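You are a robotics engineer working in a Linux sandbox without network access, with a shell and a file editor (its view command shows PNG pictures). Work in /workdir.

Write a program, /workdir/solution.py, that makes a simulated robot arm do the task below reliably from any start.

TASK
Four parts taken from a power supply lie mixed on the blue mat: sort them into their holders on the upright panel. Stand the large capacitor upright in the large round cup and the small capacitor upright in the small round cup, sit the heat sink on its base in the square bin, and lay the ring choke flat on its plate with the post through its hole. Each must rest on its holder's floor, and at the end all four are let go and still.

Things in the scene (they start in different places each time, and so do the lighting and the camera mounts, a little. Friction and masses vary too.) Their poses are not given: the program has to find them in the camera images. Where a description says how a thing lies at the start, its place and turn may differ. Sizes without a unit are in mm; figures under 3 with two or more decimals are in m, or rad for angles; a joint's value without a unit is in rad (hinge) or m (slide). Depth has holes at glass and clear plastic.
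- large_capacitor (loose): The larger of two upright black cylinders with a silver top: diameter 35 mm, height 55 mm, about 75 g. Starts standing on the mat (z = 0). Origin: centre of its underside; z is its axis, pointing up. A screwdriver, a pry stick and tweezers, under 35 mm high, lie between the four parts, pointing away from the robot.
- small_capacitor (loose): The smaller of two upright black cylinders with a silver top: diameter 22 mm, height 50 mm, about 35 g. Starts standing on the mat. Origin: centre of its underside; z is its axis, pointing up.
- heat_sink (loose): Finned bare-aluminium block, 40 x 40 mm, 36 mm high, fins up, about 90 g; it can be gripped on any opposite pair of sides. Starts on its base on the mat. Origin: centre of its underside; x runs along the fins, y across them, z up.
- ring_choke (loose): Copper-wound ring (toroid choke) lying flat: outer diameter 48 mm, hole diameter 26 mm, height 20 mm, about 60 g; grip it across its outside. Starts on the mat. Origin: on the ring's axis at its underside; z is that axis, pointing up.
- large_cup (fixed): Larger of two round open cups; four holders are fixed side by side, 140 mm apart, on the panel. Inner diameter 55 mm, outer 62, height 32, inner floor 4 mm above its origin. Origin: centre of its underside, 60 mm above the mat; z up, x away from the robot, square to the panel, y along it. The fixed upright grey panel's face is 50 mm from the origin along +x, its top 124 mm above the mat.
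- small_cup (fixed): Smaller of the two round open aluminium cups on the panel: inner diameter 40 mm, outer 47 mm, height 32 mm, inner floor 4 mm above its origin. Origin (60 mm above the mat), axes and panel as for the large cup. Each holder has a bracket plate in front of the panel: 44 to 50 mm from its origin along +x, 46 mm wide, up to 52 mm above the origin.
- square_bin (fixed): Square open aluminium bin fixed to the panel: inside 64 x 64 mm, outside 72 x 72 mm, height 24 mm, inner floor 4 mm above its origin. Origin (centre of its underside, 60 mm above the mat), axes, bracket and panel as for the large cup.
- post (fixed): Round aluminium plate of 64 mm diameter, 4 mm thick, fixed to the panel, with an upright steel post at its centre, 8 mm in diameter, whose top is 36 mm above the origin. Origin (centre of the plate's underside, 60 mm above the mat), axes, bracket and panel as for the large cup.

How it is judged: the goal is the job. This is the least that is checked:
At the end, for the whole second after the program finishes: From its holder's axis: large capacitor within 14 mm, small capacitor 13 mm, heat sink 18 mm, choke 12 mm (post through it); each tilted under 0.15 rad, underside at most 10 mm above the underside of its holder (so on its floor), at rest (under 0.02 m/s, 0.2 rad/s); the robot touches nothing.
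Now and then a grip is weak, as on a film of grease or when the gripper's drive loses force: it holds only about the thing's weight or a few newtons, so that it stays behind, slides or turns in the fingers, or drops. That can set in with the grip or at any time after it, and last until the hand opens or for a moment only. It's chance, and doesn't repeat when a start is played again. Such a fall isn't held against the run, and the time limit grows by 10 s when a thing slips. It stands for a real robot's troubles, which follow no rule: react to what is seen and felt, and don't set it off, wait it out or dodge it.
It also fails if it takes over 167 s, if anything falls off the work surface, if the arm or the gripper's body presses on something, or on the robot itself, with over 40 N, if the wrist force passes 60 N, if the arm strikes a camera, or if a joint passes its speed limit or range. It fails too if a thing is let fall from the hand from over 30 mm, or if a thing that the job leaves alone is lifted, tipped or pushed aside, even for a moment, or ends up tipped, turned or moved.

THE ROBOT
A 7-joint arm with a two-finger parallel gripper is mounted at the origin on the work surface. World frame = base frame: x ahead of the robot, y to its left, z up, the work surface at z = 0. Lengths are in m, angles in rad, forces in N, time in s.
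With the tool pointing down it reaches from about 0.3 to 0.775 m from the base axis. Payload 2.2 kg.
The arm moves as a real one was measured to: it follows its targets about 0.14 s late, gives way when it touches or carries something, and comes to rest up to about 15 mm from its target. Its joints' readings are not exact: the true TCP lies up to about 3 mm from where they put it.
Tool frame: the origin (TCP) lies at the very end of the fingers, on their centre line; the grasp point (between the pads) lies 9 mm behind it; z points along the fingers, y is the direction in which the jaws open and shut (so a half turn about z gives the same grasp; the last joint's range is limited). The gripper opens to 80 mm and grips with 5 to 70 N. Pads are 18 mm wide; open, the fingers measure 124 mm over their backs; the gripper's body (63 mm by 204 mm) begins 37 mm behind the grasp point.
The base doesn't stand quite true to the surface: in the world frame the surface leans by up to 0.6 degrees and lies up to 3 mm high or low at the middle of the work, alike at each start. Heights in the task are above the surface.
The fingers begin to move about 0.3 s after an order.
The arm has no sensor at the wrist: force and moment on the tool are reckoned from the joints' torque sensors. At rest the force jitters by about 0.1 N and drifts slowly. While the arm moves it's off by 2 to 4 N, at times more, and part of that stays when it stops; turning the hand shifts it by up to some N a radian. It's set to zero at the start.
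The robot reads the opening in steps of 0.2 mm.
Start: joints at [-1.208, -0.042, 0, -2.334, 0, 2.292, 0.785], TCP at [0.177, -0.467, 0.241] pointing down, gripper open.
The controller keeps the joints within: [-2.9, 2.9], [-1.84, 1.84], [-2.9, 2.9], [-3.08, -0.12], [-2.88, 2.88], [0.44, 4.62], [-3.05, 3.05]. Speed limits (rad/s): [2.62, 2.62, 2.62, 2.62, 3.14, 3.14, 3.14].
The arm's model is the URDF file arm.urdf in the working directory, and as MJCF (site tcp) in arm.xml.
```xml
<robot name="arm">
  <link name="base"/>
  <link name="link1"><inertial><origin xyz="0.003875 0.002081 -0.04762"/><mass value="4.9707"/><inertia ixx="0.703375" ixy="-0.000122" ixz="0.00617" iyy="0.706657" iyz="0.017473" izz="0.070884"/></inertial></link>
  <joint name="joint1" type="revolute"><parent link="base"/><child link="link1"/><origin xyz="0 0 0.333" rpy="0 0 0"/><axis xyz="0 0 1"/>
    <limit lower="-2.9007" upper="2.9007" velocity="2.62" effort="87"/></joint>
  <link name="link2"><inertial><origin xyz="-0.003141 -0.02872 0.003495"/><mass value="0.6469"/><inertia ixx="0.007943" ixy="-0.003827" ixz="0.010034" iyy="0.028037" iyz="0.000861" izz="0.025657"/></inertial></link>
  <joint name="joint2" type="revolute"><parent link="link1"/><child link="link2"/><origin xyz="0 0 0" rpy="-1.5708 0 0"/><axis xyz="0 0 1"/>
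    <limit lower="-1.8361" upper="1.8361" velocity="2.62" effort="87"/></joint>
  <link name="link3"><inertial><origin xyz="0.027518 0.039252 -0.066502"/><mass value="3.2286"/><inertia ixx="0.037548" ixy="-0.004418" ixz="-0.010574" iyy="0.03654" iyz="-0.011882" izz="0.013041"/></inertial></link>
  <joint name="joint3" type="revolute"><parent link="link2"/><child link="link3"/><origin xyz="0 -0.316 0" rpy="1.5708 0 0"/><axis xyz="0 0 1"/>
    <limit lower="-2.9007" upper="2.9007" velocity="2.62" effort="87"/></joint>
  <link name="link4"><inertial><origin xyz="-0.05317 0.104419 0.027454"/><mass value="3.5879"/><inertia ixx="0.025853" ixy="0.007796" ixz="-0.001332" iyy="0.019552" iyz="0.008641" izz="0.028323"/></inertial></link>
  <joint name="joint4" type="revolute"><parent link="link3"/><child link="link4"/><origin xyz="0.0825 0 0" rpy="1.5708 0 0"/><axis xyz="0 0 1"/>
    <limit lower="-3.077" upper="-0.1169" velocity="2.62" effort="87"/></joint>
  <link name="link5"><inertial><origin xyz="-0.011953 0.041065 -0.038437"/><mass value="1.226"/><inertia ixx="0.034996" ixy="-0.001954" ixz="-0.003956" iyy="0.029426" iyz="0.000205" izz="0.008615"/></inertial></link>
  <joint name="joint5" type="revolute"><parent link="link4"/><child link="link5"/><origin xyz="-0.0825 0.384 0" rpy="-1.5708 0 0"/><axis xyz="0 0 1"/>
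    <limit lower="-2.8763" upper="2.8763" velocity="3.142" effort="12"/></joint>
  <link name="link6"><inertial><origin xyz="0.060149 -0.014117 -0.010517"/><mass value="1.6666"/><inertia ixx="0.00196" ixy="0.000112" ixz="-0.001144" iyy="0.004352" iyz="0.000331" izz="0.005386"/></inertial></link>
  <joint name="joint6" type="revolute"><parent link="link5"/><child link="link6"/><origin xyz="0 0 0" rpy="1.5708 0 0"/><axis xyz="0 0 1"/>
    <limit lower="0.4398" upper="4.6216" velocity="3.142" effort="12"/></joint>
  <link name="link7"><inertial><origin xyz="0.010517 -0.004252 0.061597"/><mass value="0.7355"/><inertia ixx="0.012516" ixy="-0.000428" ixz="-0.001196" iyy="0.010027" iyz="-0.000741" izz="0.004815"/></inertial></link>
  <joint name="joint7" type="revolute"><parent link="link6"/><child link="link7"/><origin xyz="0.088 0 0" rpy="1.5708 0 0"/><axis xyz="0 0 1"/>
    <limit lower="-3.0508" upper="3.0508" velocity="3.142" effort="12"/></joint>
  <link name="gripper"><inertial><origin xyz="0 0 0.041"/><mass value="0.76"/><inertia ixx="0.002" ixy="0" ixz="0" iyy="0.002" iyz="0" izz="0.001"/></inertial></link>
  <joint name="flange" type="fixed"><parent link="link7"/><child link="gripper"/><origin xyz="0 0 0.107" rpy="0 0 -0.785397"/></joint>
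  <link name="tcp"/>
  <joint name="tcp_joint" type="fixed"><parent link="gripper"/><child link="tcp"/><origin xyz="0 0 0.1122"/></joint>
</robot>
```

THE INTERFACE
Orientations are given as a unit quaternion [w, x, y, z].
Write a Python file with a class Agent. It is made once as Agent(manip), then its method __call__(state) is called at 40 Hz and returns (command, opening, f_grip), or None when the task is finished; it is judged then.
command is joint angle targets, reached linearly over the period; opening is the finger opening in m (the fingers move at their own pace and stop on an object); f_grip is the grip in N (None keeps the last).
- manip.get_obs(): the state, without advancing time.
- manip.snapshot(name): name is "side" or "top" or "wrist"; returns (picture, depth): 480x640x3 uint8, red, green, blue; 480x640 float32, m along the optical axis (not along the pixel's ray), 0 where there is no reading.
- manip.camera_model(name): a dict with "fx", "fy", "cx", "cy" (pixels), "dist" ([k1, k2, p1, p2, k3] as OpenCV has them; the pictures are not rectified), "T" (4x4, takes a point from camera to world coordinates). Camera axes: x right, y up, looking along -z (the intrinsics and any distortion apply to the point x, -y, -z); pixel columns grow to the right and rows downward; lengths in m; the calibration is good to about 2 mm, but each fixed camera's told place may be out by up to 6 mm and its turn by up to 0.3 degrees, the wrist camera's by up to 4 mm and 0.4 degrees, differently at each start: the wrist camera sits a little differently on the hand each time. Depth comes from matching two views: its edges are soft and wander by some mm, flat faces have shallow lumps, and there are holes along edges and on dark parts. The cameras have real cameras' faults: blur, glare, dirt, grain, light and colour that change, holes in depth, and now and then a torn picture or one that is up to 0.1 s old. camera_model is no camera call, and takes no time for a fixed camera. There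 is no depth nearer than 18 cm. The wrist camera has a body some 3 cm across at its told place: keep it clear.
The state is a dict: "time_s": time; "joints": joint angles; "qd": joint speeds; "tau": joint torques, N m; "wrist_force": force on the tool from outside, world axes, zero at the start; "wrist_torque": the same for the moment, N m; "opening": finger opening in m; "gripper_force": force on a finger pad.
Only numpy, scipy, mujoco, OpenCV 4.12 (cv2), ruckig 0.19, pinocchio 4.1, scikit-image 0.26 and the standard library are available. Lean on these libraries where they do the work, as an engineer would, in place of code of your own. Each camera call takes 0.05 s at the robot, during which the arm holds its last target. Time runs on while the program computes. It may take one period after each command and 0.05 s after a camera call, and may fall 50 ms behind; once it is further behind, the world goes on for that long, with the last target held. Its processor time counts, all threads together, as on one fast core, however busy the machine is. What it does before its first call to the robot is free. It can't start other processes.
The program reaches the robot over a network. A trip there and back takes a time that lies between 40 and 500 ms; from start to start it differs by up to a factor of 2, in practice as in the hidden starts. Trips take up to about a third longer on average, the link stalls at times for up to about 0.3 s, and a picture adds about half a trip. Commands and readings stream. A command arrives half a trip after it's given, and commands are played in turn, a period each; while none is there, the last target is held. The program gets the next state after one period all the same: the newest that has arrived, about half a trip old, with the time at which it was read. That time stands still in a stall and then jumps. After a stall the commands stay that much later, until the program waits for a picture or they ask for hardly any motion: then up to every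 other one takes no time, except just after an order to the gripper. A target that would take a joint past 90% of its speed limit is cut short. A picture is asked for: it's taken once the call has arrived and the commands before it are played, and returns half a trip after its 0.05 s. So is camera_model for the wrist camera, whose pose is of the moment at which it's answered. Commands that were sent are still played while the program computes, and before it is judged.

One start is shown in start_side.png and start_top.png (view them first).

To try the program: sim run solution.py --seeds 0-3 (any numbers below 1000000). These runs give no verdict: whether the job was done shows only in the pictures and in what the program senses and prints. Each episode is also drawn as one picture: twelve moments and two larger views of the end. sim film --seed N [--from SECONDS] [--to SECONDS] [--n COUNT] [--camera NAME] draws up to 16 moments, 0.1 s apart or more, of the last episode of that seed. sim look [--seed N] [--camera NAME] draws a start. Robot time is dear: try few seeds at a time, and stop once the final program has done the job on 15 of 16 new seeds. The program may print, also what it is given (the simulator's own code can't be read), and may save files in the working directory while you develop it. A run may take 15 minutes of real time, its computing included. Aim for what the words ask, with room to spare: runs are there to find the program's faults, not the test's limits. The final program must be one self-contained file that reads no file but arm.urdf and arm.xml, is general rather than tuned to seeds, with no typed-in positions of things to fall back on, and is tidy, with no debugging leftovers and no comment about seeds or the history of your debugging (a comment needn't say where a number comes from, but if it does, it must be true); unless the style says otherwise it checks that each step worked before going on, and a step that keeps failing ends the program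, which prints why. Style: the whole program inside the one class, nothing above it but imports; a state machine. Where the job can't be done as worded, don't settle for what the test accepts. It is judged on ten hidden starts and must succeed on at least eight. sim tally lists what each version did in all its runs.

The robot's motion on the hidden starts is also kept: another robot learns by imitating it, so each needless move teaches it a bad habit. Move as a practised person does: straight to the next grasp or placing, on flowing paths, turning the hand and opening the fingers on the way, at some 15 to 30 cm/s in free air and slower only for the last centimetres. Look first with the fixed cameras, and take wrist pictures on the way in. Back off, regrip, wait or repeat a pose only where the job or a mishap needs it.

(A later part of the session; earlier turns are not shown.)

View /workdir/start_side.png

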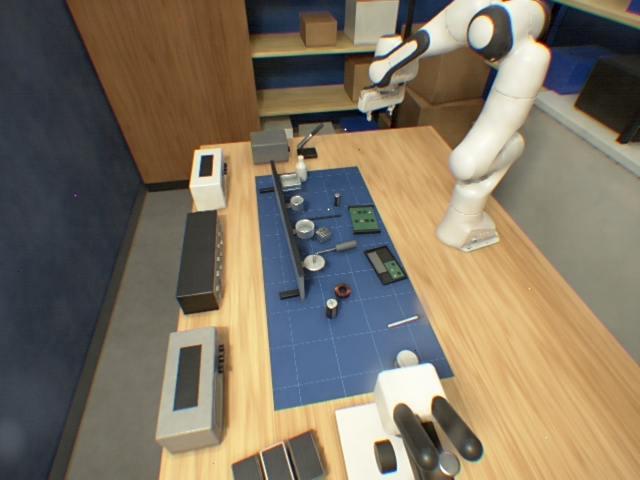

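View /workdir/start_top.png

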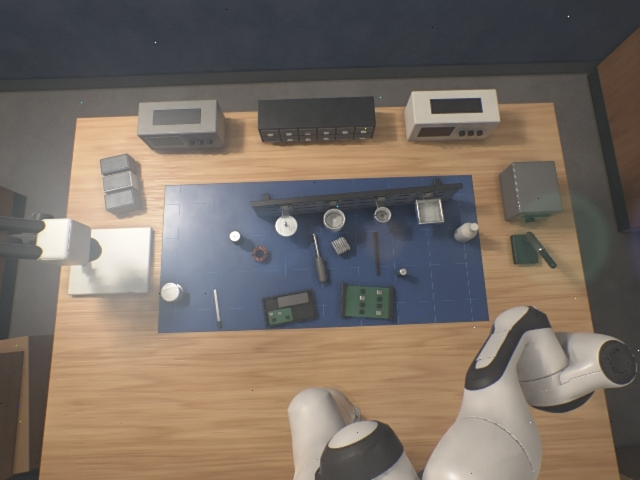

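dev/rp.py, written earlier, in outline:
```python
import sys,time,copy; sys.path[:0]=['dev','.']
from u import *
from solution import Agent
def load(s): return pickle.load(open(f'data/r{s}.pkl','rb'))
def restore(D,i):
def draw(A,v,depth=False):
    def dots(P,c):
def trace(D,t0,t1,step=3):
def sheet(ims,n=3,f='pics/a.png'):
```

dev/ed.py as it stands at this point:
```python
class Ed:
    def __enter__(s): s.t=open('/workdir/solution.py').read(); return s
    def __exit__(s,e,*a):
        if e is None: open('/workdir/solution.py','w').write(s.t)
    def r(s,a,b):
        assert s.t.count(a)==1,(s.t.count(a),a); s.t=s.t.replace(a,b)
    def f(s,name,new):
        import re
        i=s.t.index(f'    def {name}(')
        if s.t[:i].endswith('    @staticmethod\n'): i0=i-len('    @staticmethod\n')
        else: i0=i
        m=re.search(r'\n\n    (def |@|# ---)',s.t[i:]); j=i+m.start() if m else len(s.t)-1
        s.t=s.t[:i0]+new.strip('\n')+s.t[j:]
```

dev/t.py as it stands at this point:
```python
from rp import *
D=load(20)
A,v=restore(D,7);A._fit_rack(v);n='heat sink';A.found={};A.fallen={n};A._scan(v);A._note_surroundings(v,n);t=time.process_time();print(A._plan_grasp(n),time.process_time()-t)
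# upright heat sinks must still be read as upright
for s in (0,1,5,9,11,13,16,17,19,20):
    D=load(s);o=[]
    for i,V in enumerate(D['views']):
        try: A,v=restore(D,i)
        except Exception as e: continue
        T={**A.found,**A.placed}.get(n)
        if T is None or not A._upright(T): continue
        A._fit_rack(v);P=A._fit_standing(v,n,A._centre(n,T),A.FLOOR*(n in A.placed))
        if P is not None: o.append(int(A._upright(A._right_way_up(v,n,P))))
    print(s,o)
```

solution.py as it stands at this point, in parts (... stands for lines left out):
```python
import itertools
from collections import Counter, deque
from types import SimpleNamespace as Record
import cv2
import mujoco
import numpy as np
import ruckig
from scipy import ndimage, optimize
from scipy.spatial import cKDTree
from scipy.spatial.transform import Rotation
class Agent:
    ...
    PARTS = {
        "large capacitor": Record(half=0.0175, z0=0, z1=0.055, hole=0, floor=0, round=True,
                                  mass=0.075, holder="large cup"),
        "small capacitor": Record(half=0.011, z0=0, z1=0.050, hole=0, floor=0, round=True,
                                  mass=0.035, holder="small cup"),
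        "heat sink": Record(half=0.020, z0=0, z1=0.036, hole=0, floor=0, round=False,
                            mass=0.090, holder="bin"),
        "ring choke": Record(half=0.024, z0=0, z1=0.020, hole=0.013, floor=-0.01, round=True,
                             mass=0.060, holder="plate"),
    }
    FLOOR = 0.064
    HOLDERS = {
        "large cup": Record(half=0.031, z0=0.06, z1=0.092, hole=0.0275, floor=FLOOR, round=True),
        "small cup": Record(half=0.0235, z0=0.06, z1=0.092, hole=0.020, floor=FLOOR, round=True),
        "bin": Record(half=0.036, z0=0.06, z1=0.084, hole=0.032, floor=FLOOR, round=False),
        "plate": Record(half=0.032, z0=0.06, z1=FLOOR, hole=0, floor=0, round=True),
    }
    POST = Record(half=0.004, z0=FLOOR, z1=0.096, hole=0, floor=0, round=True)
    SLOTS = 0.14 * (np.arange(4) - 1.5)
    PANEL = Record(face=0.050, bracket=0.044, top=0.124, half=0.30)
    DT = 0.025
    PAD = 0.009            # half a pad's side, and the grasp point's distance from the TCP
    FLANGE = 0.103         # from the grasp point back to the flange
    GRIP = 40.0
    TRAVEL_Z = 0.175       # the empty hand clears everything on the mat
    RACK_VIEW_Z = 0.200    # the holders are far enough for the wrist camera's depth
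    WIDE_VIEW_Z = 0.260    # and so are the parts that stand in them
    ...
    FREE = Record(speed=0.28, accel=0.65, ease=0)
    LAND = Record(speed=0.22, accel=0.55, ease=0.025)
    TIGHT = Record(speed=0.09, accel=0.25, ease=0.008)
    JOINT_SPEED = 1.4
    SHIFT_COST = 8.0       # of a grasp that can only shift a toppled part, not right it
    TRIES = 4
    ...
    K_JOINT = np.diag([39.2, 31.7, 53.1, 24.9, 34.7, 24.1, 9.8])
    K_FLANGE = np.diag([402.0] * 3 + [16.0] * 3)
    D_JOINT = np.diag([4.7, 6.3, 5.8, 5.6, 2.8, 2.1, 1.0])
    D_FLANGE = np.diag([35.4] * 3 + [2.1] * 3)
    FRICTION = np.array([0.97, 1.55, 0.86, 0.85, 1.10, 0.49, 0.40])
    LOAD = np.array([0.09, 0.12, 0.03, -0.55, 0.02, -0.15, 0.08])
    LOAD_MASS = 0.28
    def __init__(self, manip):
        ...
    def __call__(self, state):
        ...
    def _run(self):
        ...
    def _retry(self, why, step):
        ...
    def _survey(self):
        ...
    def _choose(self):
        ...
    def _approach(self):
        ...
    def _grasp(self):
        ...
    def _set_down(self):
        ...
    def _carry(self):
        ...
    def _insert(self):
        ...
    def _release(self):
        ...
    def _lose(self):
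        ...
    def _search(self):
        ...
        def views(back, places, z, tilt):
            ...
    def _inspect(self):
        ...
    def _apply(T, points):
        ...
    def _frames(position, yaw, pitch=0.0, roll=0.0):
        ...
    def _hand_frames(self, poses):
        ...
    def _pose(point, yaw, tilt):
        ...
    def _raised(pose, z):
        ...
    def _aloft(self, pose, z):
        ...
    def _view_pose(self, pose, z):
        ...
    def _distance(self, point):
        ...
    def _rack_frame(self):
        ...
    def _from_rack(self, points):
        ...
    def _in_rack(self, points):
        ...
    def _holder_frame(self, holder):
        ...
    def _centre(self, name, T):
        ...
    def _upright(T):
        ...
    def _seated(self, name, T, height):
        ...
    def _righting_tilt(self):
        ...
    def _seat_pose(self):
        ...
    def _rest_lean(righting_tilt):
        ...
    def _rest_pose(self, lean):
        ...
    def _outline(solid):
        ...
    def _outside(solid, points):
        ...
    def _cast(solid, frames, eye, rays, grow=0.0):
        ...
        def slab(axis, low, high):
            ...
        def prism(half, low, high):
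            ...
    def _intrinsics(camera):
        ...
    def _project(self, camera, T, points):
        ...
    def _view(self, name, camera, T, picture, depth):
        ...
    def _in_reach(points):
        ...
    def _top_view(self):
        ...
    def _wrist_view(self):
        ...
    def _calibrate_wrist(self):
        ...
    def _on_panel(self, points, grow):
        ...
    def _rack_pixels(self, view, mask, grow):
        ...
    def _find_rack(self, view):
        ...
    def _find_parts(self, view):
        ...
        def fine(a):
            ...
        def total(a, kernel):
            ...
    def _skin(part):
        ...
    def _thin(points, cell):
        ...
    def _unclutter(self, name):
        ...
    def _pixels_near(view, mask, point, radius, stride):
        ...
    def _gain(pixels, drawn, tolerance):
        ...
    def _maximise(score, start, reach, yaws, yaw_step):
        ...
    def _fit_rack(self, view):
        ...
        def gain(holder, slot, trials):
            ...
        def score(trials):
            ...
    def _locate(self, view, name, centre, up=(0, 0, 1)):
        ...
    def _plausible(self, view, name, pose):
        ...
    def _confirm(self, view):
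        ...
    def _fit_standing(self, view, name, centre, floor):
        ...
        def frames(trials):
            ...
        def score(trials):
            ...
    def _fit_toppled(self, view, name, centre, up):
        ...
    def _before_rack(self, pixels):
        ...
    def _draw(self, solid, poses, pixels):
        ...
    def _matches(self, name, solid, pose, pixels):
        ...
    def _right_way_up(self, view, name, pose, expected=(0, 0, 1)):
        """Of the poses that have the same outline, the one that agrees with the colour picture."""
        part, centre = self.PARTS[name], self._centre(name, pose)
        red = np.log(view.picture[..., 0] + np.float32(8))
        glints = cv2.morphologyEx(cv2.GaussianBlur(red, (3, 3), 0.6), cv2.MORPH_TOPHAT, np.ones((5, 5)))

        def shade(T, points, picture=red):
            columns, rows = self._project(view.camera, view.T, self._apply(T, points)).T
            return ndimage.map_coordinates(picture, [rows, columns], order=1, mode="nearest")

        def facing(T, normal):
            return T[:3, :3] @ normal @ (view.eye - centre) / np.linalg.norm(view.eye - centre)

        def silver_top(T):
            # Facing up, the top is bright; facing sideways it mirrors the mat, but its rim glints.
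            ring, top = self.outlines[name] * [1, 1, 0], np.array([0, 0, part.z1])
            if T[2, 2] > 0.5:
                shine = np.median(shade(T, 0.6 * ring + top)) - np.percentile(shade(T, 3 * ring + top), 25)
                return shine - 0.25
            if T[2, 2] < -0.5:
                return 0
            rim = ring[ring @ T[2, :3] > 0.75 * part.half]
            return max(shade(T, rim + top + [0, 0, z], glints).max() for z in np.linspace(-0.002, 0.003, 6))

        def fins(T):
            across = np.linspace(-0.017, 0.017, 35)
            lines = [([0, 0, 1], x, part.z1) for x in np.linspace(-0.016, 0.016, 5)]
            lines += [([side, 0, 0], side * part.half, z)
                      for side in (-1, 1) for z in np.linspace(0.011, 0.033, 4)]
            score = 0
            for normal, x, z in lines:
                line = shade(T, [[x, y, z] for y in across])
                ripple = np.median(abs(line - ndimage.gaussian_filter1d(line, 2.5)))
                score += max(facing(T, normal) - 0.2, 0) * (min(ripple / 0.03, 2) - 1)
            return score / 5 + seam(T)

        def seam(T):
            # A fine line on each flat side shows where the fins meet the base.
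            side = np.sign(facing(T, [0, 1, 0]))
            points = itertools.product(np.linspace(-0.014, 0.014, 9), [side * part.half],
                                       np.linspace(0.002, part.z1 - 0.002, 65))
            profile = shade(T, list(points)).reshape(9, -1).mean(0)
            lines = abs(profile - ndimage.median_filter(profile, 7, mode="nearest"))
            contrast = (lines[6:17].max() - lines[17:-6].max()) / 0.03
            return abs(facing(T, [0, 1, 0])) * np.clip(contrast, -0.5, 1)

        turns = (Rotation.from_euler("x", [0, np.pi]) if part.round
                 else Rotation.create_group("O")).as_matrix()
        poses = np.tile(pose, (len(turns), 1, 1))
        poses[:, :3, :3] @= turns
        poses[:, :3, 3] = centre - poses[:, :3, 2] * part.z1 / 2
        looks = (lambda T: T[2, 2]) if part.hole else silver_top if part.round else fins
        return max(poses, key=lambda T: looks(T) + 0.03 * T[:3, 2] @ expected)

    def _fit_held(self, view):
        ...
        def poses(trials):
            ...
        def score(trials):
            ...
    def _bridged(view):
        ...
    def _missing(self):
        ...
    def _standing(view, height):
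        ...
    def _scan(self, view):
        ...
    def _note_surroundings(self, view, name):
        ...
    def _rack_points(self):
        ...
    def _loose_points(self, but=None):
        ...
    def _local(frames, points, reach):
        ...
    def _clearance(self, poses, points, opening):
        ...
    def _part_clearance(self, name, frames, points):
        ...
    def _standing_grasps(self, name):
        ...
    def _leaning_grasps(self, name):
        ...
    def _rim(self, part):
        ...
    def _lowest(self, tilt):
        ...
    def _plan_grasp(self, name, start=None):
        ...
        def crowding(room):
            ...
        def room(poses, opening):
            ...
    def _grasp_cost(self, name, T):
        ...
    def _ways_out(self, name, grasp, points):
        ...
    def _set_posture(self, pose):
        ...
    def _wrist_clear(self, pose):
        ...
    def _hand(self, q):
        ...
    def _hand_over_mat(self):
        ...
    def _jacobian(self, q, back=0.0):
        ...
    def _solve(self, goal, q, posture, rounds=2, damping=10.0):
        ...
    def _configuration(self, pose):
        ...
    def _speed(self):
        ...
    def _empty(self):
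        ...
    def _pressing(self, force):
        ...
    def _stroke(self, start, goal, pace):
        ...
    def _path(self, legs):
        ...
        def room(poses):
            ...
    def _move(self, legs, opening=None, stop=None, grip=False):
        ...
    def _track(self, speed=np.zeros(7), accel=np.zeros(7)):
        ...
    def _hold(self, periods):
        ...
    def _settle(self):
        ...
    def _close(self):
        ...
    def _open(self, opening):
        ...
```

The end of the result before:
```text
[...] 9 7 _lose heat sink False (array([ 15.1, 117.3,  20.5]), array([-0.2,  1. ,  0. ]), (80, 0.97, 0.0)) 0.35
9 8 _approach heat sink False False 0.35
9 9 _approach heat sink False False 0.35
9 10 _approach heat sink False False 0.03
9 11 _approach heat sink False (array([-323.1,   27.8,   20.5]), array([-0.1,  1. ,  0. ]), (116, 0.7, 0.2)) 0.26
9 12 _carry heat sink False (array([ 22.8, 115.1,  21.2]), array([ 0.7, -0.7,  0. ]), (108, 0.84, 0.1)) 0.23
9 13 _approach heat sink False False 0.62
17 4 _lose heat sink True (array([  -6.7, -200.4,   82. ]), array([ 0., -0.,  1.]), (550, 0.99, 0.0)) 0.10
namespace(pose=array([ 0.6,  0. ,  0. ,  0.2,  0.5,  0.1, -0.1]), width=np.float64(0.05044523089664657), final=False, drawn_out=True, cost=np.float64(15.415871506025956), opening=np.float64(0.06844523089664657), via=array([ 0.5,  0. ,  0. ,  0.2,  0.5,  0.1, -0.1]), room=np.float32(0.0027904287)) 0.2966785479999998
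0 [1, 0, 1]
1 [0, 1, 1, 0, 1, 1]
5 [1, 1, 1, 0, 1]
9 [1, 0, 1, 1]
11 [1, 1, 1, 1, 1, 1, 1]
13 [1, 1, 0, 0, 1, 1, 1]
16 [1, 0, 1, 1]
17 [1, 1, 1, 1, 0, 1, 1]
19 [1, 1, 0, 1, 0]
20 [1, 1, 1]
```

```bash
cd /workdir && cat > dev/t.py <<'E'
from rp import *
import inspect,textwrap,solution
src=textwrap.dedent(inspect.getsource(Agent._right_way_up)).replace("    return max(poses","    self.dbg=[(fins(T),seam(T),T[2,2]) for T in poses] if not part.round else 0\n    return max(poses")
ns=dict(vars(solution));exec(src,ns);Agent._right_way_up=ns['_right_way_up']
np.set_printoptions(precision=2)
n='heat sink';ims=[]
for s in (0,1,5,9,11,13,16,17,19,20):
    D=load(s)
    for i,V in enumerate(D['views']):
        try: A,v=restore(D,i)
        except Exception as e: continue
        T={**A.found,**A.placed}.get(n)
        if T is None: continue
        A._fit_rack(v)
        P=A._fit_standing(v,n,A._centre(n,T),A.FLOOR*(n in A.placed)) if A._upright(T) else A._fit_toppled(v,n,A._centre(n,T),T[:3,2])
        if P is None: continue
        ok=A._upright(A._right_way_up(v,n,P));d=np.array(A.dbg);u=d[d[:,2]>.9];o=d[d[:,2]<.9]
        print(s,i,V['cur'],A.name==n,'true',A._upright(T),'' if ok==A._upright(T) else 'BAD','%.2f'%np.linalg.norm(v.eye-P[:3,3]),u[u[:,0].argmax()],o[o[:,0].argmax()],A.last_fit)
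        if ok!=A._upright(T):
            c=A._project(v.camera,v.T,[A._centre(n,P)])[0];A.found={n:P};A.placed={}
            ims.append(cv2.resize(cv2.getRectSubPix(draw(A,v),(110,110),tuple(c)),None,fx=3,fy=3,interpolation=cv2.INTER_CUBIC))
if ims: sheet(ims,5)
E
python dev/t.py
```

View /workdir/pics/a.png

```text
0 2 _approach False true True  0.40 [0.76 0.38 1.  ] [0.37 0.07 0.  ] (848, 0.94, 0.01)
0 4 _approach True true True BAD 0.27 [0.19 0.   1.  ] [0.92 0.95 0.  ] (641, 0.95, 0.02)
0 8 _inspect False true True  0.37 [ 0.51 -0.05  1.  ] [ 0.44 -0.01  0.  ] (917, 0.98, 0.0)
1 1 _carry False true True BAD 0.35 [ 0.11 -0.13  1.  ] [ 0.37 -0.1   0.  ] (307, 0.91, 0.07)
1 2 _approach True true True  0.31 [0.8 0.  1. ] [ 0.63 -0.01  0.  ] (413, 0.9, 0.0)
1 4 _approach False true True  0.38 [0.77 0.22 1.  ] [ 0.37 -0.09  0.  ] (492, 0.96, 0.07)
1 5 _carry False true True BAD 0.34 [-0.49 -0.01  1.  ] [-0.    0.07 -1.  ] (352, 0.99, 0.02)
1 7 _carry False true True  0.28 [0.58 0.02 1.  ] [0.49 0.04 0.  ] (1240, 0.98, 0.01)
1 8 _inspect False true True  0.28 [0.79 0.   1.  ] [ 0.6  -0.03  0.  ] (626, 0.96, 0.08)
5 0 _approach True true True  0.30 [0.78 0.   1.  ] [0.63 0.   0.  ] (475, 0.93, 0.02)
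5 10 _approach True true True  0.30 [0.79 0.   1.  ] [0.63 0.02 0.  ] (471, 0.91, 0.02)
5 11 _approach True true True  0.31 [ 0.79 -0.    1.  ] [ 0.64 -0.    0.  ] (458, 0.89, 0.0)
5 13 _approach True true True BAD 0.30 [0.79 0.   1.  ] [0.96 0.97 0.  ] (470, 0.94, 0.01)
5 15 _inspect True true True  0.34 [ 0.57 -0.05  1.  ] [0.59 0.09 0.  ] (803, 0.95, 0.03)
9 0 _approach False true True  0.33 [ 0.88 -0.02  1.  ] [ 0.82 -0.06  0.  ] (674, 0.96, 0.04)
9 1 _carry False true True BAD 0.41 [ 0.11 -0.13  1.  ] [0.62 0.67 0.  ] (309, 0.89, 0.04)
9 2 _lose False true True  0.45 [ 0.46 -0.06  1.  ] [ 0.38 -0.05  0.  ] (313, 0.93, 0.04)
9 4 _approach True true True  0.27 [0.78 0.01 1.  ] [ 0.54 -0.07  0.  ] (623, 0.97, 0.01)
9 6 _approach False true False  0.29 [-0.48 -0.01  1.  ] [ 0.77  0.91 -0.  ] (258, 0.9, 0.05)
9 7 _lose False true False  0.37 [-0.64 -0.01  1.  ] [ 0.  0. -1.] (128, 0.73, 0.11)
9 12 _carry False true False  0.36 [-0.4  -0.03  1.  ] [0.49 0.76 0.  ] (106, 0.87, 0.08)
11 1 _carry False true True  0.31 [ 0.7  -0.04  1.  ] [ 0.65 -0.01  0.  ] (276, 0.93, 0.05)
11 2 _approach True true True  0.33 [0.78 0.   1.  ] [ 0.62 -0.    0.  ] (394, 0.82, 0.02)
11 4 _approach False true True  0.36 [ 0.56 -0.15  1.  ] [ 0.59 -0.06  0.  ] (580, 0.94, 0.08)
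11 5 _approach False true True  0.29 [ 0.52 -0.12  1.  ] [0.52 0.01 0.  ] (1032, 0.99, 0.01)
11 6 _carry False true True  0.29 [ 0.53 -0.09  1.  ] [0.5  0.01 0.  ] (1067, 0.97, 0.03)
11 8 _carry False true True  0.35 [0.3  0.72 1.  ] [-0.02 -0.01  0.  ] (159, 0.99, 0.11)
11 9 _inspect False true True  0.29 [0.78 0.   1.  ] [0.64 0.02 0.  ] (626, 0.97, 0.06)
13 0 _approach False true True  0.36 [ 0.78 -0.02  1.  ] [ 0.64 -0.08  0.  ] (704, 0.96, 0.06)
13 1 _carry False true True  0.30 [ 0.7  -0.07  1.  ] [0.71 0.08 0.  ] (534, 0.94, 0.03)
13 3 _carry False true True BAD 0.44 [-0.   -0.05  1.  ] [ 0.2  -0.07  0.  ] (241, 0.79, 0.04)
13 4 _approach True true True BAD 0.33 [0.83 0.   1.  ] [0.9  0.95 0.  ] (401, 0.91, 0.02)
13 6 _approach False true True  0.33 [0.98 0.3  1.  ] [0.64 0.3  0.  ] (507, 0.94, 0.07)
13 7 _approach False true True  0.24 [ 0.72 -0.02  1.  ] [0.64 0.73 0.  ] (643, 0.96, 0.03)
13 9 _inspect False true True  0.36 [0.64 0.09 1.  ] [ 0.38 -0.06  0.  ] (852, 0.99, 0.04)
16 1 _carry False true True  0.53 [0.68 0.77 1.  ] [0.22 0.27 0.  ] (543, 0.91, 0.02)
16 2 _approach False true True BAD 0.40 [0.   0.03 1.  ] [0.04 0.37 0.  ] (165, 0.87, 0.1)
16 6 _approach True true True  0.27 [0.81 0.   1.  ] [ 0.66 -0.01  0.  ] (634, 0.98, 0.01)
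16 8 _inspect True true True  0.34 [0.73 0.11 1.  ] [0.5  0.01 0.  ] (833, 0.97, 0.05)
17 1 _lose False true True  0.34 [ 0.57 -0.04  1.  ] [0.55 0.06 0.  ] (735, 0.95, 0.02)
17 2 _approach True true True  0.30 [0.8 0.  1. ] [ 0.64 -0.    0.  ] (482, 0.9, 0.0)
17 7 _carry False true True  0.28 [ 0.56 -0.07  1.  ] [0.52 0.02 0.  ] (868, 0.98, 0.01)
17 8 _carry False true True  0.25 [ 0.67 -0.06  1.  ] [ 0.62 -0.03  0.  ] (1244, 0.99, 0.01)
17 9 _carry False true True BAD 0.25 [ 0.6  -0.12  1.  ] [0.65 0.   0.  ] (1071, 0.99, 0.0)
17 10 _carry False true True  0.25 [0.73 0.01 1.  ] [ 0.6  -0.04  0.  ] (1032, 0.98, 0.01)
17 11 _carry False true True  0.25 [ 0.64 -0.08  1.  ] [ 0.63 -0.02  0.  ] (1002, 0.98, 0.01)
19 0 _approach True true True  0.30 [ 0.8 -0.   1. ] [ 0.66 -0.01  0.  ] (472, 0.93, 0.01)
19 5 _carry False true True  0.28 [ 0.42 -0.14  1.  ] [ 0.4  -0.07  0.  ] (1237, 0.98, 0.01)
19 6 _approach False true True BAD 0.40 [ 0.32 -0.2   1.  ] [0.45 0.13 0.  ] (778, 0.99, 0.03)
19 7 _carry False true True  0.40 [0.53 0.78 1.  ] [ 0.28 -0.02  0.  ] (519, 0.99, 0.06)
19 8 _inspect False true True BAD 0.41 [ 0.08 -0.    1.  ] [0.37 0.   0.  ] (430, 0.98, 0.06)
20 0 _approach False true True  0.36 [ 0.67 -0.11  1.  ] [ 0.66 -0.03  0.  ] (1005, 0.97, 0.03)
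20 1 _lose False true True  0.42 [ 0.89 -0.01  1.  ] [ 0.81 -0.05  0.  ] (319, 0.93, 0.04)
20 3 _approach True true True  0.26 [ 0.8 -0.   1. ] [0.67 0.   0.  ] (640, 0.98, 0.01)
20 6 _carry False true False  0.34 [-0.43  0.02  1.  ] [ 0.55  0.55 -0.  ] (167, 0.97, 0.04)
20 7 _approach True true False  0.31 [-0.64  0.    1.  ] [ 0.96  0.97 -0.  ] (159, 0.89, 0.03)
20 8 _approach True true False  0.31 [-0.62  0.    1.  ] [ 0.96  0.97 -0.  ] (157, 0.9, 0.06)
20 9 _approach True true False  0.31 [-0.65  0.    1.  ] [0.95 0.97 0.  ] (157, 0.89, 0.03)
20 10 _approach True true False  0.31 [-0.59  0.    1.  ] [ 0.98  0.98 -0.  ] (153, 0.89, 0.05)
20 11 _approach True true False  0.31 [-0.61  0.    1.  ] [ 0.96  0.97 -0.  ] (161, 0.88, 0.02)
```

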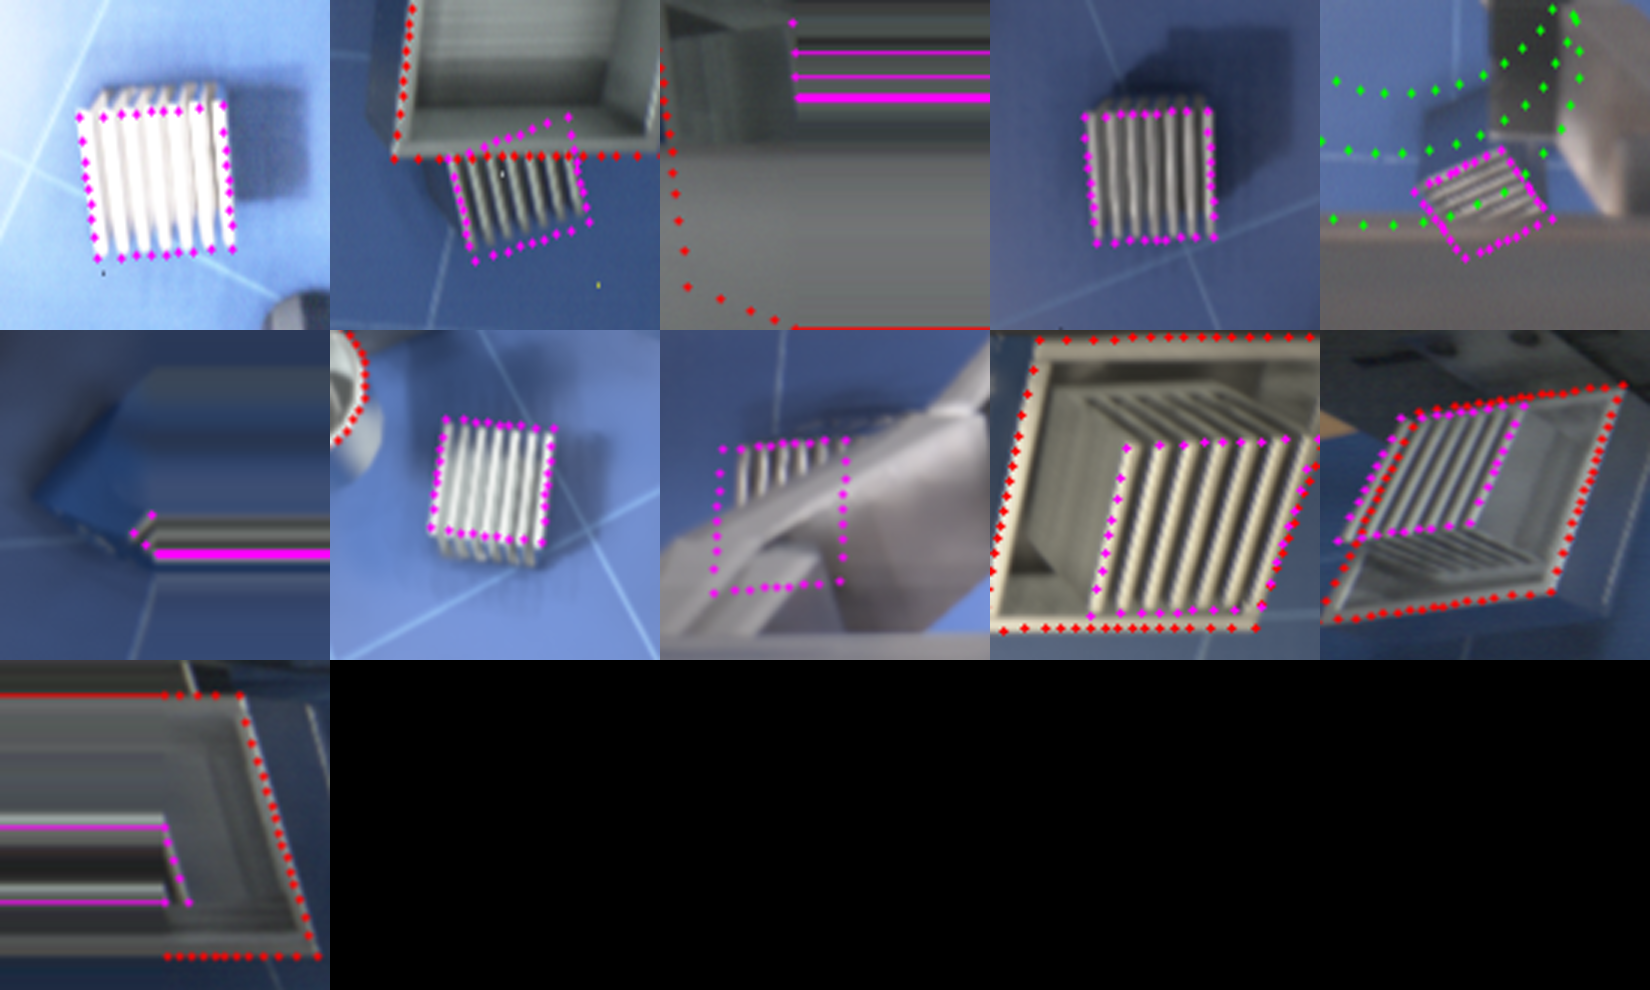

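```bash
cd /workdir && cat > dev/e.py <<'E'
from ed import Ed
with Ed() as e:
    e.r("for side in (-1, 1) for z in np.linspace(0.011, 0.033, 4)]","for side in (-1, 1) for z in np.linspace(0.0035, 0.033, 5)]")
    e.r('''                score += max(facing(T, normal) - 0.2, 0) * (min(ripple / 0.03, 2) - 1)
''','''                finned = 1 if z > 0.007 else -1
                score += finned * max(facing(T, normal) - 0.2, 0) * (min(ripple / 0.025, 2) - 1)
''')
    e.r('''            contrast = (lines[6:17].max() - lines[17:-6].max()) / 0.03
            return abs(facing(T, [0, 1, 0])) * np.clip(contrast, -0.5, 1)
''','''            contrast = (lines[6:17].max() - 2 * lines[17:-6].max()) / 0.03
            return abs(facing(T, [0, 1, 0])) * np.clip(contrast, 0, 0.4)
''')
    e.r("        return max(poses, key=lambda T: looks(T) + 0.03 * T[:3, 2] @ expected)","        prior = 0.03 if part.round else 0.1\n        return max(poses, key=lambda T: looks(T) + prior * T[:3, 2] @ expected)")
E
python dev/e.py; python dev/t.py | grep -E 'BAD|true False'
```

```text
1 5 _carry False true True BAD 0.34 [-0.33  0.    1.  ] [-0.05  0.    0.  ] (352, 0.99, 0.02)
9 6 _approach False true False  0.29 [-0.37  0.    1.  ] [ 0.23  0.37 -0.  ] (258, 0.9, 0.05)
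9 7 _lose False true False  0.37 [-0.64  0.    1.  ] [ 0.  0. -1.] (128, 0.73, 0.11)
9 11 _approach False true False  0.56 [-0.14  0.11  1.  ] [0.23 0.   0.  ] (72, 0.76, 0.08)
9 12 _carry False true False  0.36 [-0.33  0.    1.  ] [0.12 0.31 0.  ] (106, 0.87, 0.08)
11 8 _carry False true True BAD 0.35 [-0.11  0.31  1.  ] [0.19 0.   0.  ] (159, 0.99, 0.11)
13 3 _carry False true True BAD 0.44 [0.06 0.   1.  ] [0.29 0.   0.  ] (241, 0.79, 0.04)
19 7 _carry False true True BAD 0.40 [0.09 0.   1.  ] [0.23 0.   0.  ] (519, 0.99, 0.06)
19 8 _inspect False true True BAD 0.41 [0.12 0.   1.  ] [0.27 0.   0.  ] (430, 0.98, 0.06)
20 6 _carry False true False  0.34 [-0.42  0.02  1.  ] [ 0.3  0.3 -0. ] (167, 0.97, 0.04)
20 7 _approach True true False  0.31 [-0.61  0.    1.  ] [ 0.38  0.39 -0.  ] (159, 0.89, 0.03)
20 8 _approach True true False  0.31 [-0.59  0.    1.  ] [ 0.38  0.39 -0.  ] (157, 0.9, 0.06)
20 9 _approach True true False  0.31 [-0.62  0.    1.  ] [0.38 0.39 0.  ] (157, 0.89, 0.03)
20 10 _approach True true False  0.31 [-0.56  0.    1.  ] [ 0.39  0.39 -0.  ] (153, 0.89, 0.05)
20 11 _approach True true False  0.31 [-0.58  0.    1.  ] [ 0.38  0.39 -0.  ] (161, 0.88, 0.02)
```

```bash
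cd /workdir && sed -i '/self.last_fit = /d; /self.last_held = /d' solution.py && awk 'length>104{print FILENAME":"FNR": "length": "$0}' solution.py; python -m pyflakes solution.py 2>&1 | head; for m in $(grep -oP 'def \K_\w+' solution.py); do c=$(grep -c "$m\b" solution.py); [ $c -lt 2 ] && echo unused $m; done; grep -n "\.room\b\|\"room\"" solution.py; cat dev/loc.py dev/flt.py
```

```text
solution.py:475: 106:                 if room > 0.012 and (hand[0] @ self.wrist["T"])[2, 3] > 0.034 and self._set_posture(pose):
solution.py:773: 107:         steps = np.array(list(itertools.product((0, -1, 1), (0, -1, 1), (0, -1, 1) if yaw_step else (0,))))
solution.py:833: 106:         over_holder = any(np.hypot(*(self._holder_frame(holder)[:2, 3] - centre[:2])) < solid.half + 0.012
solution.py:946: 107:                 shine = np.median(shade(T, 0.6 * ring + top)) - np.percentile(shade(T, 3 * ring + top), 25)
solution.py:951: 108:             return max(shade(T, rim + top + [0, 0, z], glints).max() for z in np.linspace(-0.002, 0.003, 6))
solution.py:1045: 113:             odd &= np.isinf(cKDTree(self.clutter * squash).query(points * squash, distance_upper_bound=0.008)[0])
solution.py:1153: 109:             options = [(centre + [0, 0, rise], False, cost + 50 * rise + (3 if righted else self.SHIFT_COST))
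solution.py:1159: 105:                 yield Record(pose=self._pose([*point[:2], max(point[2], self._lowest(tilt))], yaw, tilt),
solution.py:1445: 107:         self.target = self.target + change / max(abs(change).max() / (1.3 * self.JOINT_SPEED * self.DT), 1)
unused __init__
unused __call__
1216:                            best = Record(**{**vars(grasp), "cost": cost, "via": via, "room": least})
from rp import *
import mujoco,io,contextlib
from collections import deque
from multiprocessing import Pool
W=pickle.load(open('data/s0.pkl','rb'))
class M:
    def __init__(s,D): s.D=D;s.i=0
    def snapshot(s,n):
        s.i+=1; l=(W if n=='wrist' else s.D)[n]; return l[s.i%len(l)]
    def camera_model(s,n): return (W if n=='wrist' else s.D)[n+'_m']
    def get_obs(s): return dict(time_s=s.i*.23)
class B(Agent):
    def _wrist_view(s):
        yield from s._hold(14); s.backlog=0; s.flush=True; return 1
    def _fit_rack(s,v): return True
    def _approach(s): s.keep=s.found[s.name]; return (yield from super()._approach())
    def _locate(s,v,n,c,u=0):
        T=s.keep;T[2,3]-=s._apply(T,s.outlines[n])[:,2].min();s.found[n]=T; return True
    _note_surroundings=_scan=_fit_held=lambda *a:None
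    def _confirm(s,v): s.confirmed=set(s.placed)
def run(k):
    rg=np.random.default_rng(k);D=pickle.load(open(f'data/s{k%24}.pkl','rb'));A=B(M(D));A.state=D['st'];list(A._survey());A.flush=False
    def go():
        step=A._choose
        while step: A.cur=step.__name__;step=yield from step();ends.append((A.cur,(A._hand(d.qpos)[:3,3]-A.pose[:3])*1e3,A.plan,A.name))
    A.machine=go();ends=[];tag=''
    if k>=24:
        n=list(A.PARTS)[rg.integers(4)];A.found={}
        while 1:
            if k<1000: T=A._frames(A._from_rack([rg.uniform(-.085,0),rg.uniform(-.3,.3),0]),rg.uniform(0,1.57))
            else:
                n=list(A.PARTS)[rg.integers(3)];T=A._frames(A._from_rack([rg.uniform(-.2,-.03),rg.uniform(-.3,.3),0]),rg.uniform(-3.14,3.14),np.pi/2*(1+(n=='heat sink' and rg.random()<.3)));T[2,3]-=A._apply(T,A.outlines[n])[:,2].min()
            if .36<T[0,3]<.61 and A._part_clearance(n,T[None],A.clutter)[0]>.015: break
        A.found={n:T};A.placed={m:A._holder_frame(p.holder)@A._frames([0,0,.064],0) for m,p in A.PARTS.items() if m!=n};tag=f'{n} {A._in_rack(T[:3,3])*1e3} {T[:3,2] if k>=1000 else ""}'
    m=mujoco.MjModel.from_xml_path('arm.xml');m.opt.gravity[:]=0;m.opt.timestep=.0025;m.dof_frictionloss[:]=A.FRICTION*rg.uniform(.85,1.15,7);m.dof_solimp[:,:2]=.999;d=mujoco.MjData(m);d.qpos[:]=A.q
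    off=A.LOAD+rg.normal(0,.1,7)*A.FRICTION;Z=Agent(None);cq=deque([(A.q,.08)]*4);sq=deque(maxlen=4);prev=A.q;op=.08;oq=deque([.08]*12,maxlen=12);stall=0;vmax=0;vr=0;rm=1;lq=A.q;rk=A._rack_points();roll=0;lim=9;wr=wl=''
    out=io.StringIO()
    with contextlib.redirect_stdout(out):
      for i in range(6000):
        sq.append(dict(time_s=i*.025,joints=d.qpos.copy(),qd=d.qvel.copy(),opening=op,wrist_force=np.zeros(3),gripper_force=40))
        if not stall and rg.random()<.005: stall=rg.integers(2,10)
        if not stall or i==0: st=sq[0]
        r=A(st)
        if r is None: break
        vr=max(vr,abs(A.q-lq).max()*40);lq=A.q;cq.append(r[:2])
        if A.flush:
            while len(cq)>5: cq.popleft()
            A.flush=False
        if stall: stall-=1;c=prev
        else: c,o=cq.popleft();oq.append(o)
        op+=np.clip(max(oq[0],A.plan.width if A.plan and oq[0]==0 else 0)-op,-.0025,.0025)
        T,J=Z._jacobian(d.qpos,.103);K=A.K_JOINT+J.T@A.K_FLANGE@J;Dm=A.D_JOINT+J.T@A.D_FLANGE@J;ld=off+9.81*J[2]*(.28+.06*(A.held is not None))
        for j in range(10): d.qfrc_applied[:]=K@(prev+(c-prev)*(j+1)/10-d.qpos)-Dm@d.qvel-ld;mujoco.mj_step(m,d)
        prev=c;vmax=max(vmax,(abs(d.qvel)/([2.62]*4+[3.14]*3)).max());l_=min((d.qpos-m.jnt_range[:,0]).min(),(m.jnt_range[:,1]-d.qpos).min())
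        if l_<lim: lim=l_;wl=f'{A.cur} {d.qpos} {A.pose*1e3}'
        if i%3==0 and not(T[2,3]<.125 and A.name and min(np.hypot(*(T[:2,3]-A._holder_frame(h)[:2,3])) for h in A.HOLDERS)<.015 and T[2,3]>.07): Z.wrist=A.wrist;Z._hand_frames=lambda p:p;r_=Z._clearance(T[None],np.vstack([rk,A.clutter]),op)[0];wr=f'{A.cur} {A.name} {A._in_rack(T[:3,3])*1e3}' if r_<rm else wr;rm=min(rm,r_)
        if A.cur=='_release' and A.name in A.placed: roll=max(roll,np.arccos(A.placed[A.name][2,2]))
    E=np.array([e for c,e,*_ in ends if c in('_grasp','_insert')]).reshape(-1,3)
    pl=[f'{np.degrees(p.pose[3:]).round()} r{p.room*1e3:.0f}'+'R'*(not p.final) for c,e,p,n in ends if c=='_grasp' and (k>=24 or p.pose[4]>.3)]
    return f"{k} {tag} t{i*.025:.0f} vref {vr:.1f} v {vmax:.2f} lim {lim:.2f} room {rm*1e3:.0f} lean {np.degrees(roll):.0f} err {abs(E).max(0,initial=0)} {' '.join(pl)} {wl*int(lim<.08)} {wr*int(rm<.002)} {'' if 'All four' in out.getvalue() else out.getvalue().splitlines()[-1:]}",E
if __name__=='__main__':
    R=Pool(4).map(run,eval(sys.argv[1]))
    for t,_ in R: print(t)
    E=np.vstack([e for _,e in R]);print(E.mean(0),E.std(0))
import re
L=open('/tmp/o').read().splitlines()
for l in L:
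    m=re.search(r'vref (\S+) v (\S+) lim (\S+) room (\S+) lean (\S+)',l)
    if not m or float(m[1])>2.2 or float(m[3])<.08 or float(m[4])<2 or float(m[5])>2 or 'Giv' in l: print(l)
print(len(L),sum('R' in l for l in L))
```

```bash
cd /workdir && cat > dev/e.py <<'E'
from ed import Ed
with Ed() as e:
    e.r('''                if room > 0.012 and (hand[0] @ self.wrist["T"])[2, 3] > 0.034 and self._set_posture(pose):
                    if self._grasp_cost(name, hand[0] @ self.held) < self.SHIFT_COST - 2:
                        return pose
''','''                camera_z = (hand[0] @ self.wrist["T"])[2, 3]
                if (room > 0.012 and camera_z > 0.034 and self._set_posture(pose)
                        and self._grasp_cost(name, hand[0] @ self.held) < self.SHIFT_COST - 2):
                    return pose
''')
    e.r('''        steps = np.array(list(itertools.product((0, -1, 1), (0, -1, 1), (0, -1, 1) if yaw_step else (0,))))
''','''        signs = (0, -1, 1)
        steps = np.array(list(itertools.product(signs, signs, signs if yaw_step else [0])))
''')
    e.r('''        over_holder = any(np.hypot(*(self._holder_frame(holder)[:2, 3] - centre[:2])) < solid.half + 0.012
''','''        u, v, _ = self._in_rack(centre)
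        over_holder = any(np.hypot(u, v - self.slot[holder]) < solid.half + 0.012
''')
    e.r('''                shine = np.median(shade(T, 0.6 * ring + top)) - np.percentile(shade(T, 3 * ring + top), 25)
                return shine - 0.25
''','''                around = np.percentile(shade(T, 3 * ring + top), 25)
                return np.median(shade(T, 0.6 * ring + top)) - around - 0.25
''')
    e.r('''            rim = ring[ring @ T[2, :3] > 0.75 * part.half]
            return max(shade(T, rim + top + [0, 0, z], glints)''','''            rim = ring[ring @ T[2, :3] > 0.75 * part.half] + top
            return max(shade(T, rim + [0, 0, z], glints)''')
    e.r('''            odd &= np.isinf(cKDTree(self.clutter * squash).query(points * squash, distance_upper_bound=0.008)[0])
''','''            gap = cKDTree(self.clutter * squash).query(points * squash, distance_upper_bound=0.008)[0]
            odd &= np.isinf(gap)
''')
    e.r('''            options = [(centre + [0, 0, rise], False, cost + 50 * rise + (3 if righted else self.SHIFT_COST))
                       for rise in (0, 0.008, 0.016)]
''','''            detour = 3 if righted else self.SHIFT_COST
            options = [(centre + [0, 0, rise], False, cost + 50 * rise + detour)
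                       for rise in (0, 0.008, 0.016)]
''')
    e.r('''                yield Record(pose=self._pose([*point[:2], max(point[2], self._lowest(tilt))], yaw, tilt),
                             width=2 * part.half, final=final, drawn_out=False, cost=total)
''','''                point[2] = max(point[2], self._lowest(tilt))
                yield Record(pose=self._pose(point, yaw, tilt), width=2 * part.half, final=final,
                             drawn_out=False, cost=total)
''')
    e.r('''        self.target = self.target + change / max(abs(change).max() / (1.3 * self.JOINT_SPEED * self.DT), 1)
''','''        most = 1.3 * self.JOINT_SPEED * self.DT
        self.target = self.target + change / max(abs(change).max() / most, 1)
''')
    e.r(', "via": via, "room": least}',', "via": via}')
E
python dev/e.py
python - <<'E'
import re
t=open('dev/loc.py').read()
t=t.replace("""        while step: A.cur=step.__name__;step=yield from step();ends.append((A.cur,(A._hand(d.qpos)[:3,3]-A.pose[:3])*1e3,A.plan,A.name))
""","""        try:
            while step: A.cur=step.__name__;step=yield from step();ends.append((A.cur,(A._hand(d.qpos)[:3,3]-A.pose[:3])*1e3,A.plan,A.name))
        except RuntimeError as e: print('Giving up',e)
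""").replace(" r{p.room*1e3:.0f}","")
open('dev/loc.py','w').write(t)
t=open('dev/wrap.txt').read()
t=t.replace("s.last_fit,'cost %.1f room %.0f'%(p.cost,p.room*1e3)","'cost %.1f'%p.cost")
open('dev/wrap.txt','w').write(t)
E
sed -i 's/,A.last_fit//' dev/fall.py
time OMP_NUM_THREADS=1 python dev/loc.py 'range(0,160)' > /tmp/o; python dev/flt.py; head -24 /tmp/o
```

```text
11  t47 vref 1.6 v 0.61 lim 0.15 room 5 lean 0 err [0.4 0.7 1.1] [-25.  50. -18.  39.]R   ['Giving up cannot find the small capacitor']
19  t39 vref 1.0 v 0.38 lim 0.17 room 15 lean 0 err [0.3 1.  1.3]    ['Giving up cannot find the ring choke']
75 heat sink [-72.   98.6   0. ]  t19 vref 2.8 v 0.65 lim 0.31 room 26 lean 0 err [1.9 0.3 1.3] [ 1. 28. -8.  4.]R [-28.   0.  -0.  -0.]   
91 heat sink [ -7.6 191.6   0. ]  t20 vref 1.6 v 0.68 lim 0.28 room 1 lean 0 err [0.5 0.4 1.3] [ -5.  50. -36.  25.]R [26. 15. -1. -0.]  _set_down heat sink [-17.2 191.1  26.5] 
95 small capacitor [  -7.4 -164.3    0. ]  t20 vref 1.5 v 0.47 lim 0.25 room -1 lean 0 err [0.9 0.6 2.1] [-5. 50.  3. -8.]R [15.  0. -0. -0.]  _set_down small capacitor [ -17.3 -164.    30.5] 
[-0.4 -0.   0.4] [0.6 0.7 0.9]
161 34
0  t39 vref 1.3 v 0.42 lim 0.51 room 20 lean 0 err [0.7 1.9 3.4]    
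1  t40 vref 1.5 v 0.63 lim 0.25 room 13 lean 0 err [1.6 3.1 2.9] [ 15.  50.  30. -32.]   
2  t39 vref 1.4 v 0.45 lim 0.29 room 11 lean 0 err [1.8 1.3 2.2] [-5. 28. -5.  3.]   
3  t40 vref 1.4 v 0.44 lim 0.47 room 14 lean 0 err [0.9 0.9 1.6]    
4  t38 vref 1.2 v 0.43 lim 0.67 room 17 lean 0 err [0.5 1.1 2.1]    
5  t38 vref 1.1 v 0.44 lim 0.50 room 20 lean 0 err [0.7 1.7 2.2]    
6  t39 vref 1.3 v 0.43 lim 0.49 room 23 lean 0 err [0.8 1.1 0.7]    
7  t39 vref 1.4 v 0.52 lim 0.47 room 16 lean 0 err [0.6 1.1 1.3] [-3. 28. 16. -5.]   
8  t38 vref 1.6 v 0.58 lim 0.20 room 14 lean 0 err [1.3 1.  1.2] [  0.  28. -10.  11.]   
9  t39 vref 1.0 v 0.39 lim 0.48 room 21 lean 0 err [0.8 1.4 1.2]    
10  t39 vref 1.5 v 0.47 lim 0.16 room 13 lean 0 err [0.6 1.  0.8] [ 15.  40.  15. -23.]   
11  t47 vref 1.6 v 0.61 lim 0.15 room 5 lean 0 err [0.4 0.7 1.1] [-25.  50. -18.  39.]R   ['Giving up cannot find the small capacitor']
12  t40 vref 1.2 v 0.40 lim 0.68 room 17 lean 0 err [0.5 1.  1. ]    
13  t55 vref 1.5 v 0.52 lim 0.22 room 9 lean 0 err [1.5 0.8 2.7] [ -3.  40.  15. -16.]R [-3. 50.  1. -4.]R   
14  t45 vref 1.5 v 0.55 lim 0.55 room 18 lean 0 err [1.4 1.1 1.5]    
15  t37 vref 0.9 v 0.35 lim 0.44 room 16 lean 0 err [1.2 1.2 0.4]    
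16  t38 vref 1.5 v 0.48 lim 0.24 room 8 lean 0 err [0.9 1.4 2.2] [-12.  40.  -8.  11.]   
17  t39 vref 0.9 v 0.32 lim 0.66 room 16 lean 0 err [0.6 3.1 2.2]    
18  t41 vref 1.5 v 0.61 lim 0.19 room 13 lean 0 err [1.2 1.7 2.3] [ 15.  50.  14. -37.]   
19  t39 vref 1.0 v 0.38 lim 0.17 room 15 lean 0 err [0.3 1.  1.3]    ['Giving up cannot find the ring choke']
20  t38 vref 1.2 v 0.39 lim 0.43 room 21 lean 0 err [0.6 1.2 0.9]    
21  t40 vref 1.5 v 0.46 lim 0.46 room 21 lean 0 err [0.7 2.4 2.6]    
22  t39 vref 1.5 v 0.53 lim 0.22 room 8 lean 0 err [1.1 1.4 2.7] [15. 50. -2.  6.]   
23  t40 vref 1.0 v 0.38 lim 0.66 room 14 lean 0 err [0.3 0.7 3.2]    

real	0m44.311s
user	2m34.400s
sys	0m1.026s
```

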